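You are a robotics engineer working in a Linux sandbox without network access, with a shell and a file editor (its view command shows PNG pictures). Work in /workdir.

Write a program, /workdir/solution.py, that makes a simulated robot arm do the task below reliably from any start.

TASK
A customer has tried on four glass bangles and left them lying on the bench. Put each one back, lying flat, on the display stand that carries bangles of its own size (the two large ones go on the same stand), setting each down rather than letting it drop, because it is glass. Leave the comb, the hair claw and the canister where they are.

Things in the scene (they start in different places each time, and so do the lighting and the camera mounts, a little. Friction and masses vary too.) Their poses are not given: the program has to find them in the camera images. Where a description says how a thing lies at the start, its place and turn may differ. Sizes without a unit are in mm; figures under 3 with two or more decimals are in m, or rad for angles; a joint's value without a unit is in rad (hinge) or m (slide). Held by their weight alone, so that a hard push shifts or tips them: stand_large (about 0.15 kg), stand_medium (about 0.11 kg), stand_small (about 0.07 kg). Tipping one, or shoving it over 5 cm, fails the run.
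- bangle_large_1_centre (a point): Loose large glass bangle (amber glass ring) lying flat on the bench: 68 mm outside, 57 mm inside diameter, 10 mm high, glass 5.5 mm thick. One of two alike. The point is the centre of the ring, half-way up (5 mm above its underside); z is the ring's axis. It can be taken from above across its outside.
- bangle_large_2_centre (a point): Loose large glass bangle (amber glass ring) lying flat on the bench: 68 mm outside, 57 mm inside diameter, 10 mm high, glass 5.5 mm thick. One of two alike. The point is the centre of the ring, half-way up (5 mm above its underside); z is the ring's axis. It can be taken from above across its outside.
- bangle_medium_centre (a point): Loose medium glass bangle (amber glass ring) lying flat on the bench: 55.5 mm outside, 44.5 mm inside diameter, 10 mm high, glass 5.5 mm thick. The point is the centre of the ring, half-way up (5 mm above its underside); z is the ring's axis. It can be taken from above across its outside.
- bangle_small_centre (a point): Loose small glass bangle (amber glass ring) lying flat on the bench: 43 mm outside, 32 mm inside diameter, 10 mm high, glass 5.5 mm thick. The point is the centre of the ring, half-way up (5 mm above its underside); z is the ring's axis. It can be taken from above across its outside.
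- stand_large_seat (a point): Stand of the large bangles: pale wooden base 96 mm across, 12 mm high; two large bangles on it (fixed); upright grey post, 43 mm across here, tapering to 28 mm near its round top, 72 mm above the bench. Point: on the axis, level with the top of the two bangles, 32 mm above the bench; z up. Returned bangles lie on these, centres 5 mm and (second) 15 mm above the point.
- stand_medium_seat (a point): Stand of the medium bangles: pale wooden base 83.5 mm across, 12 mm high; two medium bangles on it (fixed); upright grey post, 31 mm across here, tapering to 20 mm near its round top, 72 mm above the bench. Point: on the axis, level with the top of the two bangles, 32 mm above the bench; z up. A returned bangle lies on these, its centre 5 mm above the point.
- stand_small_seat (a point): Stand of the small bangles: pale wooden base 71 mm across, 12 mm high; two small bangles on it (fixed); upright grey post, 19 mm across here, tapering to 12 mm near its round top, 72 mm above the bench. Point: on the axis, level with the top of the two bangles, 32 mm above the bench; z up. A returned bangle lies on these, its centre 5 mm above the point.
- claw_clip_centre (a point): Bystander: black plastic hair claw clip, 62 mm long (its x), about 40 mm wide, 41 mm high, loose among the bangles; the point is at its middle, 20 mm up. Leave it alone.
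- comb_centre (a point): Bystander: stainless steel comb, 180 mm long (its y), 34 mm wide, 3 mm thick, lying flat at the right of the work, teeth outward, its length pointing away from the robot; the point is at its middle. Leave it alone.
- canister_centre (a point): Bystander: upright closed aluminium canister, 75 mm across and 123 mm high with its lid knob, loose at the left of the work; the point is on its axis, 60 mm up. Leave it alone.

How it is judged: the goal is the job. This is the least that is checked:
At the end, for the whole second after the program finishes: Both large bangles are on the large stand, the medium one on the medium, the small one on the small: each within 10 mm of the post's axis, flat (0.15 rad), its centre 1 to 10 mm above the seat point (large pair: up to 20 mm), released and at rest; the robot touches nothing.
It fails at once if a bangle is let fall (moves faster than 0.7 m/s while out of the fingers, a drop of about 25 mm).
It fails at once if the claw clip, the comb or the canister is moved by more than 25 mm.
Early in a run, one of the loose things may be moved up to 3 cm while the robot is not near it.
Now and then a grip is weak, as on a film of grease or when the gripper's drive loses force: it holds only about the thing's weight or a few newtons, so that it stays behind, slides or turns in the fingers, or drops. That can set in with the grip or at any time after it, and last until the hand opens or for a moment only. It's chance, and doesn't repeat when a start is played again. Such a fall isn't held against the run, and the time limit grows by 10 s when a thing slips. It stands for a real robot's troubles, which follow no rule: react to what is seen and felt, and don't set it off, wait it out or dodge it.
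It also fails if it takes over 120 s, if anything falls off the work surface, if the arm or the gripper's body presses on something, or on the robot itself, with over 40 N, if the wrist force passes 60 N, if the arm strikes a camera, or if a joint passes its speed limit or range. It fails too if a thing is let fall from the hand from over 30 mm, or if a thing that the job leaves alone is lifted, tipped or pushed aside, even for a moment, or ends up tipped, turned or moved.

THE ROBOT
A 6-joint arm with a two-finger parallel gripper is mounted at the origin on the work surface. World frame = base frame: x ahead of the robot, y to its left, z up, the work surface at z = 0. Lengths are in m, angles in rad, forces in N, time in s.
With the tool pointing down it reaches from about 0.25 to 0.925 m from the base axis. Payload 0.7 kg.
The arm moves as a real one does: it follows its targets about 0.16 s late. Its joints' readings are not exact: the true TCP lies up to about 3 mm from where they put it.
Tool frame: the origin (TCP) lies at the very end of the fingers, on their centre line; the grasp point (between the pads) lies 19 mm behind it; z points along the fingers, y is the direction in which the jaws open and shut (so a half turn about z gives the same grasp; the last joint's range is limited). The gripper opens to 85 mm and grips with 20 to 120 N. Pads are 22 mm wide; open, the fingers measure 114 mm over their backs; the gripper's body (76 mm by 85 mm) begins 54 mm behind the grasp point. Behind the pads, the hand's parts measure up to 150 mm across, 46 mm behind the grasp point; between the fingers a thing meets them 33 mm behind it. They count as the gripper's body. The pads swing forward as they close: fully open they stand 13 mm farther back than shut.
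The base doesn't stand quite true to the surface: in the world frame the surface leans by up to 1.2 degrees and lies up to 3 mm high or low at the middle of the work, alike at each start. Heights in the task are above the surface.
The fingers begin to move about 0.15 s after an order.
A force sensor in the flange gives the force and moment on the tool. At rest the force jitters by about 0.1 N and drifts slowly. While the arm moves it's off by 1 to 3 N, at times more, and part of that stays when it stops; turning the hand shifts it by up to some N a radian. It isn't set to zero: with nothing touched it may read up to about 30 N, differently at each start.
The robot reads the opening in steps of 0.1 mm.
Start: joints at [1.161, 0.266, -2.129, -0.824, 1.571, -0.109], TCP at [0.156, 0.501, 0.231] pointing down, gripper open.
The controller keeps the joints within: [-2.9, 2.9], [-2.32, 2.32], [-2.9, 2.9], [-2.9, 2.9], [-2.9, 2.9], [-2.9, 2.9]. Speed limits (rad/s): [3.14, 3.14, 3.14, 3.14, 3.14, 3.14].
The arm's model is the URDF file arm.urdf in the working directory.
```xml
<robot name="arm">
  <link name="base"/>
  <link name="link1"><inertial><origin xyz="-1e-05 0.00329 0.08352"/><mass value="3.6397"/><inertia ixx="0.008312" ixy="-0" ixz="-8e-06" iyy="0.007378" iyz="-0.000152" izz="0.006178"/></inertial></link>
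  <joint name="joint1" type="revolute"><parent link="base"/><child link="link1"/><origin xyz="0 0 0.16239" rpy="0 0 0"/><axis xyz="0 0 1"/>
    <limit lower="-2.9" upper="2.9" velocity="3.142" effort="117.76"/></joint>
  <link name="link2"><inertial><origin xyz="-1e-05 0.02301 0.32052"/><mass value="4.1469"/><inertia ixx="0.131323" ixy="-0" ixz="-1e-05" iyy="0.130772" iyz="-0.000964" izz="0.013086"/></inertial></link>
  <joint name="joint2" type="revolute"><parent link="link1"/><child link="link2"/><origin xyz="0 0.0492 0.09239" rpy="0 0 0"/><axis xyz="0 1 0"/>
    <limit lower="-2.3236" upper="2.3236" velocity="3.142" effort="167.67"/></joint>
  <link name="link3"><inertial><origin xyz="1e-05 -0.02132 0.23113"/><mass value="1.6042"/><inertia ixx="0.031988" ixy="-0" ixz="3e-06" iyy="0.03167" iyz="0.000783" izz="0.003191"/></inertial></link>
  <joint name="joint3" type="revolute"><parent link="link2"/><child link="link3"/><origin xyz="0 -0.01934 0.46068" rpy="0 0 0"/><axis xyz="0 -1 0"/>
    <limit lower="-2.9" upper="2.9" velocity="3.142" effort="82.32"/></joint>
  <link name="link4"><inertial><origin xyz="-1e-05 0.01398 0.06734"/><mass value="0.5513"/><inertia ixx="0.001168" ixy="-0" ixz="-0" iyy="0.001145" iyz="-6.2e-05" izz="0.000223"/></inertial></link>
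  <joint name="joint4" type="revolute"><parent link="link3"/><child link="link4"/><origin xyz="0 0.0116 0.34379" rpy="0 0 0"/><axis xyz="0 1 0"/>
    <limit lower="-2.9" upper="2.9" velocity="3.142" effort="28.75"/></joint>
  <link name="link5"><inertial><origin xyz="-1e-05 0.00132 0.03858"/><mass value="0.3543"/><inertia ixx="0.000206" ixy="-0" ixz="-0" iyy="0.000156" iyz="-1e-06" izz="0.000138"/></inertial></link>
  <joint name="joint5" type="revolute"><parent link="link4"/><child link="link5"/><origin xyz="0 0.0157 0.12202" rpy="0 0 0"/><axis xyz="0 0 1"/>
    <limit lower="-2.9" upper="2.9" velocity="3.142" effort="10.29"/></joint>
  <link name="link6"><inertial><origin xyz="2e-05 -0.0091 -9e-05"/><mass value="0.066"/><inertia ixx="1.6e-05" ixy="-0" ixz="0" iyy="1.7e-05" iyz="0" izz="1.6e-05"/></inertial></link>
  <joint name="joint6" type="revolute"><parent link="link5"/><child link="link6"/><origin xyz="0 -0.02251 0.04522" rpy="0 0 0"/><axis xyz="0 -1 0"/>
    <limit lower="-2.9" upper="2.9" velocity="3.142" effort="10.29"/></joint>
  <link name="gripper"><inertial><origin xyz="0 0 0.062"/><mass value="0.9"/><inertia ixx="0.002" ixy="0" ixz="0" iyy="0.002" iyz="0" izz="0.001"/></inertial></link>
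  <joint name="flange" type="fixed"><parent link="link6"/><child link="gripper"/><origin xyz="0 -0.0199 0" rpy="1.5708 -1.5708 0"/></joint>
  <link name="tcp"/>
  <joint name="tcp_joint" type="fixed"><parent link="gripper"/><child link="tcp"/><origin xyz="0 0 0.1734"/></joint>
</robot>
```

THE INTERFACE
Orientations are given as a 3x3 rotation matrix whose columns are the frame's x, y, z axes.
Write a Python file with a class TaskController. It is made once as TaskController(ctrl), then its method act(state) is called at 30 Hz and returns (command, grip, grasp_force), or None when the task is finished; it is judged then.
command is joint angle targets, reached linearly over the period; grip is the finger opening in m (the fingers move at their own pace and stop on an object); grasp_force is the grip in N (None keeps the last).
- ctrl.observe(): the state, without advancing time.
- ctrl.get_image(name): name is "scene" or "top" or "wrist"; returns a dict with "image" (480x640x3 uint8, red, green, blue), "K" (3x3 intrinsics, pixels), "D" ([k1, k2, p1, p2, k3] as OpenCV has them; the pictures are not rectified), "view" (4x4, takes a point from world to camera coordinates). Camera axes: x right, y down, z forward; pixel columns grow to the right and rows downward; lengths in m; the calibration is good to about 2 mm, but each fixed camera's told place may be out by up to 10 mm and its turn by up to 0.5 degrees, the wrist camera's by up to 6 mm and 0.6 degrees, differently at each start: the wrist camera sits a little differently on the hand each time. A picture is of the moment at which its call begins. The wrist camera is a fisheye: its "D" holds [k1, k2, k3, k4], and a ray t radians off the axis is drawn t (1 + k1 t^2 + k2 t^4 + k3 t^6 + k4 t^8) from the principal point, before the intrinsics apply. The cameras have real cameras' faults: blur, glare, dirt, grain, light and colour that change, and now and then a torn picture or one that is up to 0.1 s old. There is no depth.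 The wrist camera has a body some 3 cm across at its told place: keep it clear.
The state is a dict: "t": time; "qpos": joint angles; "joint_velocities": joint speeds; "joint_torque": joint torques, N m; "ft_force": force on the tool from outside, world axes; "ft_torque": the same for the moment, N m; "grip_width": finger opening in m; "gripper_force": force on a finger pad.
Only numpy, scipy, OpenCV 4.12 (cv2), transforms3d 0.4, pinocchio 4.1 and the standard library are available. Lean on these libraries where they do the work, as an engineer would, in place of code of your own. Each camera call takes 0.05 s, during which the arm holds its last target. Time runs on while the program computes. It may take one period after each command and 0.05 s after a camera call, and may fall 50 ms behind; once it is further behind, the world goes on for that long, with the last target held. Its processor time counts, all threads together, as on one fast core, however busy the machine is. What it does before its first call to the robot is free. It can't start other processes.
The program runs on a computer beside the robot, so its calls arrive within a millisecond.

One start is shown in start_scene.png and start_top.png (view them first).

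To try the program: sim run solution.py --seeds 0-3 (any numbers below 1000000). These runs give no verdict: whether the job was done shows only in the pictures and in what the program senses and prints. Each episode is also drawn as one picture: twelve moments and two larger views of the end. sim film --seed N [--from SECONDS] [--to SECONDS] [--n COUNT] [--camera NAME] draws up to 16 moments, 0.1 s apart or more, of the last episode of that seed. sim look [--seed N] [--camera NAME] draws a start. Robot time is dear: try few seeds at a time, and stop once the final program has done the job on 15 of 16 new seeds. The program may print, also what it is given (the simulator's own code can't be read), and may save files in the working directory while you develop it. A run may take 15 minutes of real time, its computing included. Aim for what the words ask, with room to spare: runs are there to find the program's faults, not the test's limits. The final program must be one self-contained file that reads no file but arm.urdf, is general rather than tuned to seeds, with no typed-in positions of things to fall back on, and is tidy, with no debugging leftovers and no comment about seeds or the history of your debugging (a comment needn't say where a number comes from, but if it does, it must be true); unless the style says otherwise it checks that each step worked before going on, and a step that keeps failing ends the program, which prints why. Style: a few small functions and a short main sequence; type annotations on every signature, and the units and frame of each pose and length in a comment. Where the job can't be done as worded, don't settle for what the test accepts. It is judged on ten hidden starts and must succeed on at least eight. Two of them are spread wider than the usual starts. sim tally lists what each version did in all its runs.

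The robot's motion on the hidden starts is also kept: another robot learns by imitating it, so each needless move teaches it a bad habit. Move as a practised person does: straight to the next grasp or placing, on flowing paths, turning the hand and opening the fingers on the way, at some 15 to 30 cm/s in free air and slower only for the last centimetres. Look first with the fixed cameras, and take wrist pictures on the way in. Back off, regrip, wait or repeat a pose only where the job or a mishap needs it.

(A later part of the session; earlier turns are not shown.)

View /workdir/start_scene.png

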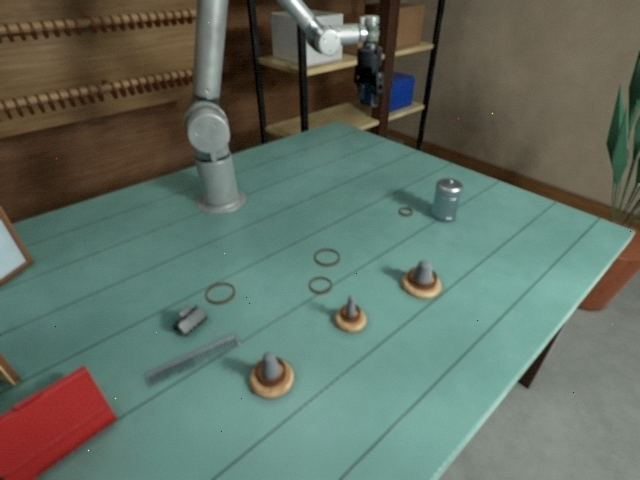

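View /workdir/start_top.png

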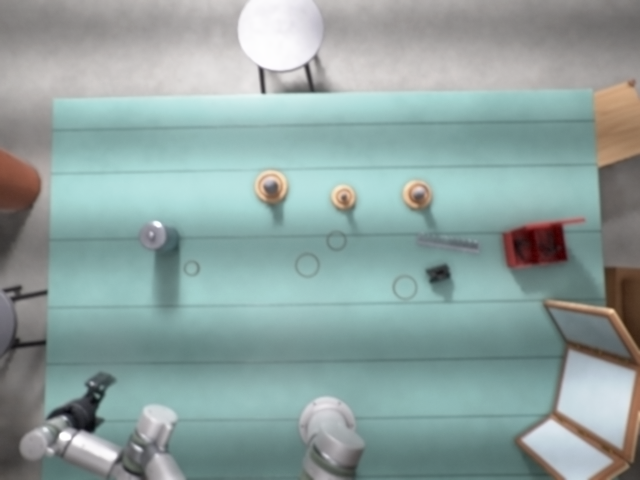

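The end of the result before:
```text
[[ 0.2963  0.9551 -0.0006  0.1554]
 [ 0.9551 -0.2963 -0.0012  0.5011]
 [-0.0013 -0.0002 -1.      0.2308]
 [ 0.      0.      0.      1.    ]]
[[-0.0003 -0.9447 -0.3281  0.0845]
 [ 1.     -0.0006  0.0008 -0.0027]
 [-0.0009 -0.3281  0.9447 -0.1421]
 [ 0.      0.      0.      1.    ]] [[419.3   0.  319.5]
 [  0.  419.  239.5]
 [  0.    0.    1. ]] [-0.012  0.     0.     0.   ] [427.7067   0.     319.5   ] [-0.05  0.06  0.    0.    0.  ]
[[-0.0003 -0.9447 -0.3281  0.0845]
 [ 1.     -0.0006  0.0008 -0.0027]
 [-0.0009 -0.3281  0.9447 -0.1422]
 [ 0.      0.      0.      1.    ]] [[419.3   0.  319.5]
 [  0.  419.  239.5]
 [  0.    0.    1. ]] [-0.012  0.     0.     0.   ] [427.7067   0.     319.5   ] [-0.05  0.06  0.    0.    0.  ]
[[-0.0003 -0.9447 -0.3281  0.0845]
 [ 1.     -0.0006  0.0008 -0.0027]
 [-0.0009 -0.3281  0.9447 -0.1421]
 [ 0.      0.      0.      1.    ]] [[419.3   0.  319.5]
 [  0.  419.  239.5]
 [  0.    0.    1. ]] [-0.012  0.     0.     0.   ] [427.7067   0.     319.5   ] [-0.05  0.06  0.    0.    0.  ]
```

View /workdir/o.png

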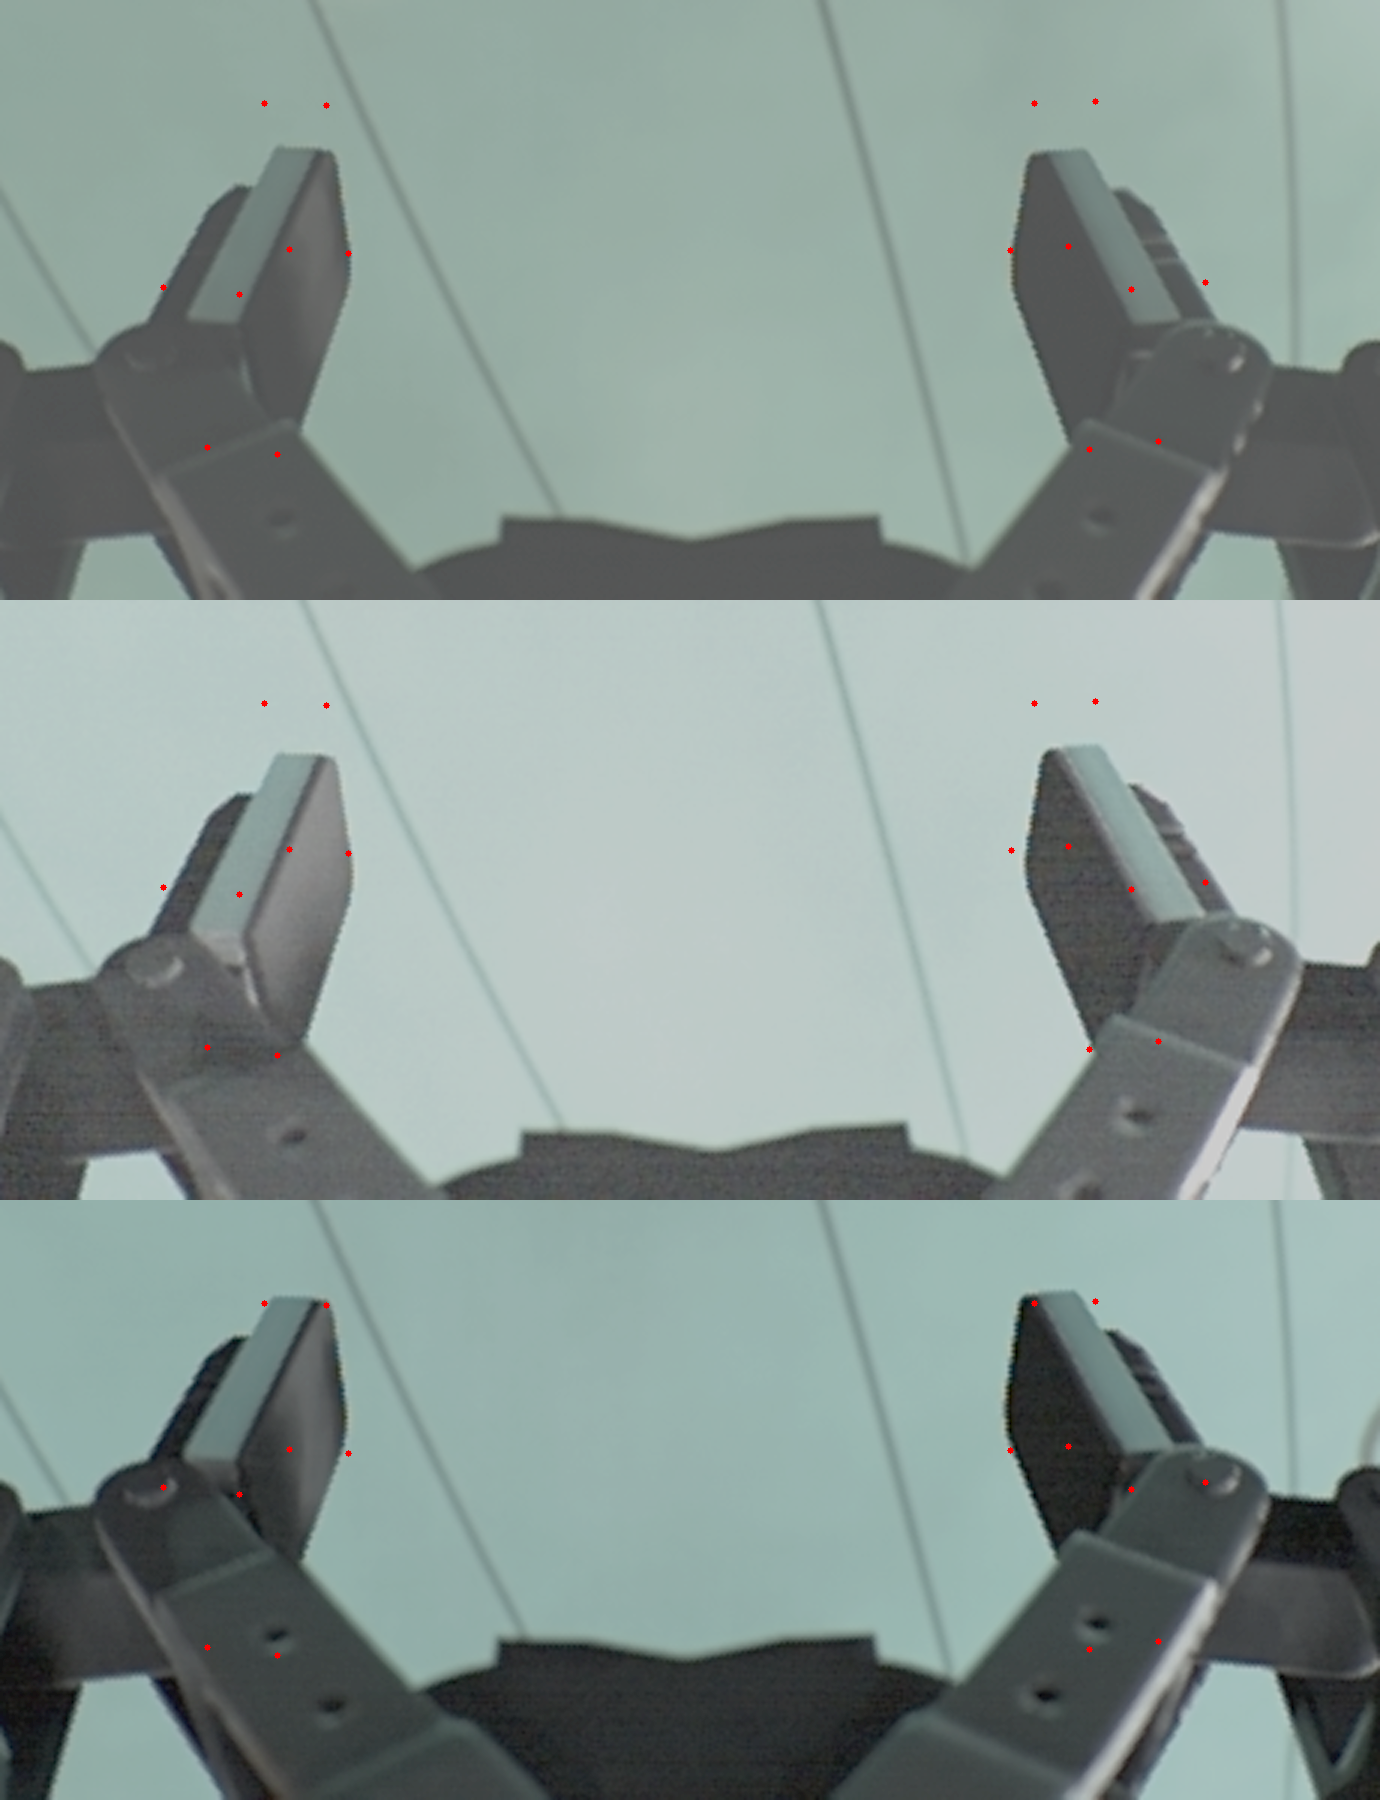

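```bash
cd /workdir; cat > vis.py <<'E'
import cv2,numpy as np,itertools
from scipy import ndimage
RING={'large':.034,'medium':.02775,'small':.0215}
WALL=.0055
def project(pic,P):
    c=P@pic['view'][:3,:3].T+pic['view'][:3,3]
    K,D=pic['K'],np.asarray(pic['D'])
    x,y,z=c[...,0],c[...,1],c[...,2]
    r=np.hypot(x,y)+1e-12
    if len(D)==4:
        t=np.arctan2(r,z);s=t*(1+D[0]*t**2+D[1]*t**4)/r
    else:
        q=(r/z)**2;s=(1+D[0]*q+D[1]*q*q+D[4]*q**3)/z
    return np.stack([K[0,0]*s*x+K[0,2],K[1,1]*s*y+K[1,2]],-1)
def plan(pic,lo,hi,z,step):
    g=np.stack(np.meshgrid(np.arange(lo[0],hi[0],step),np.arange(lo[1],hi[1],step),[z],indexing='ij'),-1)[:,:,0]
    uv=project(pic,g).astype(np.float32)
    return np.log(cv2.remap(pic['image'].astype(np.float32),uv,None,cv2.INTER_LINEAR,borderMode=cv2.BORDER_REPLICATE)+8),g
def sh(a,d):
    return cv2.warpAffine(a,np.float32([[1,0,-round(d[1])],[0,1,-round(d[0])]]),a.shape[::-1],flags=cv2.INTER_NEAREST,borderMode=cv2.BORDER_REPLICATE)
def ring_scores(m,step):
    g=cv2.GaussianBlur(m[...,1]+m[...,2]-m[...,0],(0,0),.002/step)
    out={k:0 for k in RING}
    for a in np.arange(12)*np.pi/12:
        u=np.array([np.cos(a),np.sin(a)])/step
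        r=np.minimum(sh(g,u*.008),sh(g,-u*.008))-g
        r=np.tanh(r/.05)
        for k,R in RING.items():
            out[k]=out[k]+(sh(r,u*(R-WALL/2))+sh(r,-u*(R-WALL/2)))/24
    return out
def stand_scores(m,step):
    g=cv2.GaussianBlur(m[...,0]-m[...,2]*.5-m[...,1]*.5,(0,0),.002/step)
    out={k:0 for k in RING}
    for a in np.arange(24)*np.pi/12:
        u=np.array([np.cos(a),np.sin(a)])/step
        r=np.tanh((sh(g,-u*.004)-sh(g,u*.004))/.3)
        for k,R in RING.items():
            out[k]=out[k]+sh(r,u*(R+.014))/24
    return out
E
cat > p2.py <<'E'
import pickle,time
from vis import *
np.set_printoptions(precision=3,suppress=True,linewidth=200)
D=[pickle.load(open(f'data/start{i}.pkl','rb')) for i in range(12)]
ims=[]
for i,d in enumerate(D):
  for cam in('top','scene'):
    t=time.time()
    m,g=plan(d[cam],(.2,-.6),(.9,.6),.005,.002)
    R=ring_scores(m,.002);S=stand_scores(plan(d[cam],(.2,-.6),(.9,.6),.01,.002)[0],.002)
    t=time.time()-t
    for nm,X,n in(('st',S,5),('ring',R,7)):
        A=np.array(list(X.values()));B=A.max(0).copy();s=''
        for j in range(n):
            p=np.unravel_index(B.argmax(),B.shape);k=A[:,p[0],p[1]].argmax()
            s+=f' | {"LMS"[k]} {g[p][0]*1e3:.0f},{g[p][1]*1e3:.0f} {B[p]:.2f}'
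            cv2.circle(B,(int(p[1]),int(p[0])),25 if nm=='st' else 18,-1,-1)
        print(i,cam[:3],nm,s, f'{t:.2f}')
    if i in(3,6,10): ims.append(np.hstack([np.clip(np.exp(m[...,::-1])-8,0,255),np.clip(np.array(list(R.values())).transpose(1,2,0)*255,0,255),np.clip(np.array(list(S.values())).transpose(1,2,0)*255,0,255)]))
cv2.imwrite('o.png',np.vstack(ims))
E
python3 p2.py
```

View /workdir/o.png

```text
0 top st  | S 634,230 0.61 | L 712,-64 0.59 | M 648,-216 0.59 | L 578,-578 0.49 | S 628,-600 0.36 0.24
0 top ring  | L 486,84 0.87 | M 484,300 0.87 | L 444,-350 0.82 | S 520,198 0.81 | L 718,-64 0.52 | M 654,-220 0.48 | S 560,-592 0.30 0.24
0 sce st  | M 654,-212 0.66 | L 716,-64 0.62 | S 640,220 0.59 | S 514,-550 0.50 | S 598,-546 0.47 0.18
0 sce ring  | L 442,-340 1.00 | S 522,198 0.99 | L 486,88 0.99 | M 484,300 0.99 | M 636,-200 0.85 | L 704,-46 0.74 | S 622,252 0.70 0.18
1 top st  | L 528,-508 0.65 | S 570,-538 0.62 | M 542,-244 0.60 | S 650,82 0.59 | L 648,200 0.58 0.16
1 top ring  | M 480,8 0.91 | S 416,260 0.90 | L 520,156 0.90 | L 390,-200 0.89 | M 546,-250 0.75 | L 654,204 0.49 | S 536,-542 0.43 0.16
1 sce st  | M 536,-244 0.67 | S 644,80 0.65 | L 642,198 0.57 | S 442,-458 0.50 | S 542,-560 0.46 0.19
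1 sce ring  | L 376,-192 1.00 | M 464,14 1.00 | L 506,162 1.00 | S 400,266 0.96 | S 626,104 0.90 | M 514,-232 0.78 | L 624,226 0.75 0.19
2 top st  | L 674,32 0.59 | M 580,-156 0.59 | S 508,242 0.57 | S 468,-558 0.37 | S 546,-560 0.36 0.20
2 top ring  | S 490,-36 0.88 | L 530,92 0.88 | L 394,-350 0.87 | M 358,306 0.85 | S 510,248 0.75 | M 686,26 0.55 | S 512,136 0.23 0.20
2 sce st  | M 598,-178 0.66 | L 692,8 0.63 | S 526,216 0.59 | S 438,-524 0.50 | S 526,-526 0.40 0.16
2 sce ring  | L 404,-366 1.00 | L 540,76 1.00 | S 500,-54 1.00 | M 366,290 0.96 | M 578,-164 0.88 | L 676,32 0.76 | S 502,250 0.62 0.16
3 top st  | L 508,-540 0.72 | M 694,-172 0.61 | S 708,-2 0.60 | L 628,232 0.59 | S 556,-576 0.50 0.16
3 top ring  | L 514,32 0.73 | M 572,-222 0.68 | S 540,-130 0.67 | L 598,120 0.56 | M 700,-176 0.55 | L 632,238 0.50 | S 490,-558 0.36 0.16
3 sce st  | S 698,-2 0.65 | M 686,-174 0.64 | L 616,236 0.50 | S 516,-528 0.49 | S 420,-532 0.48 0.22
3 sce ring  | S 520,-126 1.00 | L 578,128 0.98 | M 554,-218 0.98 | L 494,40 0.96 | M 672,-160 0.72 | S 688,16 0.70 | L 600,264 0.56 0.22
4 top st  | L 604,-488 0.66 | M 596,-104 0.62 | S 656,-506 0.61 | S 664,224 0.58 | L 672,50 0.58 0.22
4 top ring  | L 422,-76 0.93 | L 434,338 0.91 | M 448,82 0.89 | S 528,-6 0.85 | M 602,-108 0.66 | S 588,-536 0.51 | M 622,-506 0.49 0.22
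4 sce st  | M 602,-104 0.63 | L 682,50 0.57 | S 674,224 0.54 | L 560,-476 0.54 | S 626,-472 0.47 0.19
4 sce ring  | L 420,-66 1.00 | S 526,0 1.00 | M 446,90 1.00 | L 432,346 0.94 | S 666,214 0.80 | M 588,-88 0.72 | S 678,26 0.49 0.19
5 top st  | L 624,-552 0.67 | S 668,-238 0.61 | L 696,-12 0.61 | M 666,150 0.59 | S 598,-600 0.52 0.17
5 top ring  | L 506,40 0.89 | S 468,204 0.88 | M 416,80 0.87 | L 560,-234 0.73 | L 702,-14 0.66 | M 618,-566 0.45 | S 678,146 0.34 0.17
5 sce st  | S 666,-238 0.76 | L 698,-12 0.62 | M 564,-536 0.59 | M 670,150 0.59 | S 546,-600 0.37 0.16
5 sce ring  | L 550,-224 1.00 | M 408,94 1.00 | L 498,50 0.99 | S 462,218 0.99 | S 652,-224 0.90 | L 686,8 0.72 | M 656,180 0.67 0.16
6 top st  | L 566,152 0.60 | M 644,2 0.57 | S 640,-264 0.50 | M 606,454 0.34 | S 540,-578 0.30 0.15
6 top ring  | L 500,-216 0.78 | L 568,154 0.68 | L 494,252 0.60 | M 498,-346 0.57 | S 528,62 0.55 | S 652,-4 0.48 | L 512,-398 0.20 0.15
6 sce st  | S 648,-270 0.73 | M 650,-8 0.62 | L 572,142 0.54 | S 510,-596 0.52 | S 598,-592 0.38 0.18
6 sce ring  | L 498,-218 0.99 | M 496,-348 0.99 | S 526,60 0.99 | S 630,-262 0.94 | L 490,250 0.87 | M 632,14 0.78 | L 550,168 0.70 0.18
7 top st  | L 602,248 0.61 | S 678,4 0.60 | M 534,-316 0.59 | S 540,-600 0.54 | L 488,-570 0.48 0.16
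7 top ring  | L 400,214 0.89 | S 372,-208 0.87 | M 496,108 0.83 | L 564,-34 0.82 | M 538,-324 0.58 | L 606,254 0.52 | S 468,-590 0.35 0.16
7 sce st  | S 680,4 0.68 | M 538,-322 0.63 | L 604,248 0.53 | S 504,-550 0.47 | S 412,-558 0.47 0.15
7 sce ring  | L 558,-30 1.00 | S 358,-208 1.00 | L 386,224 0.99 | M 486,114 0.98 | S 666,22 0.87 | L 584,280 0.64 | M 516,-314 0.60 0.15
8 top st  | M 578,308 0.58 | S 642,6 0.53 | L 668,-114 0.51 | S 604,-586 0.50 | L 542,-550 0.38 0.14
8 top ring  | M 584,316 0.96 | L 574,200 0.88 | M 452,290 0.87 | L 484,24 0.86 | S 558,-348 0.85 | L 672,-118 0.57 | S 560,-576 0.33 0.14
8 sce st  | L 656,-118 0.63 | S 628,2 0.60 | M 568,304 0.53 | S 550,-538 0.51 | S 470,-538 0.48 0.16
8 sce ring  | S 540,-344 1.00 | L 462,28 1.00 | L 554,206 1.00 | M 428,296 0.99 | S 612,22 0.83 | L 640,-102 0.72 | S 534,434 0.64 0.16
9 top st  | S 546,102 0.63 | L 584,-74 0.62 | M 518,-364 0.61 | L 520,-574 0.52 | S 564,-600 0.51 0.16
9 top ring  | M 520,-372 0.96 | L 388,-206 0.91 | L 438,156 0.88 | M 434,50 0.84 | S 460,-64 0.82 | S 500,-580 0.73 | L 588,-76 0.57 0.16
9 sce st  | S 468,-538 0.61 | M 536,-364 0.60 | L 604,-80 0.56 | S 568,90 0.56 | S 554,-564 0.53 0.15
9 sce ring  | S 472,-64 1.00 | L 400,-204 0.99 | M 448,46 0.99 | L 454,152 0.97 | L 584,-62 0.77 | S 544,118 0.69 | M 514,-360 0.69 0.15
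10 top st  | L 544,-336 0.38 | M 664,76 0.25 | S 590,-546 0.24 | M 482,456 0.21 | S 566,-596 0.20 0.19
10 top ring  | M 446,172 0.81 | S 548,10 0.77 | L 344,-234 0.74 | L 450,-58 0.73 | L 548,-344 0.68 | M 670,76 0.16 | M 542,480 0.14 0.19
10 sce st  | S 702,-92 0.73 | S 558,-562 0.71 | L 552,-344 0.65 | M 676,60 0.64 | S 730,-600 0.39 0.18
10 sce ring  | S 552,4 1.00 | L 450,-62 1.00 | L 344,-236 1.00 | M 448,166 1.00 | S 688,-76 0.90 | M 662,84 0.83 | L 532,-338 0.68 0.18
11 top st  | S 676,-560 0.63 | L 634,-528 0.63 | M 588,-42 0.61 | L 552,220 0.60 | S 690,-158 0.58 0.17
11 top ring  | M 456,-324 0.93 | L 538,346 0.92 | L 404,-116 0.91 | S 562,104 0.87 | S 670,-570 0.58 | M 590,-44 0.56 | L 556,226 0.47 0.17
11 sce st  | S 698,-156 0.73 | S 580,-504 0.65 | M 594,-38 0.65 | L 560,224 0.55 | S 548,-584 0.53 0.16
11 sce ring  | L 402,-106 1.00 | M 456,-316 1.00 | S 562,114 1.00 | L 538,356 0.99 | S 684,-144 0.86 | M 578,-20 0.80 | L 540,252 0.62 0.16
[ WARN:0@5.069] global loadsave.cpp:1063 imwrite_ Unsupported depth image for selected encoder is fallbacked to CV_8U.
```

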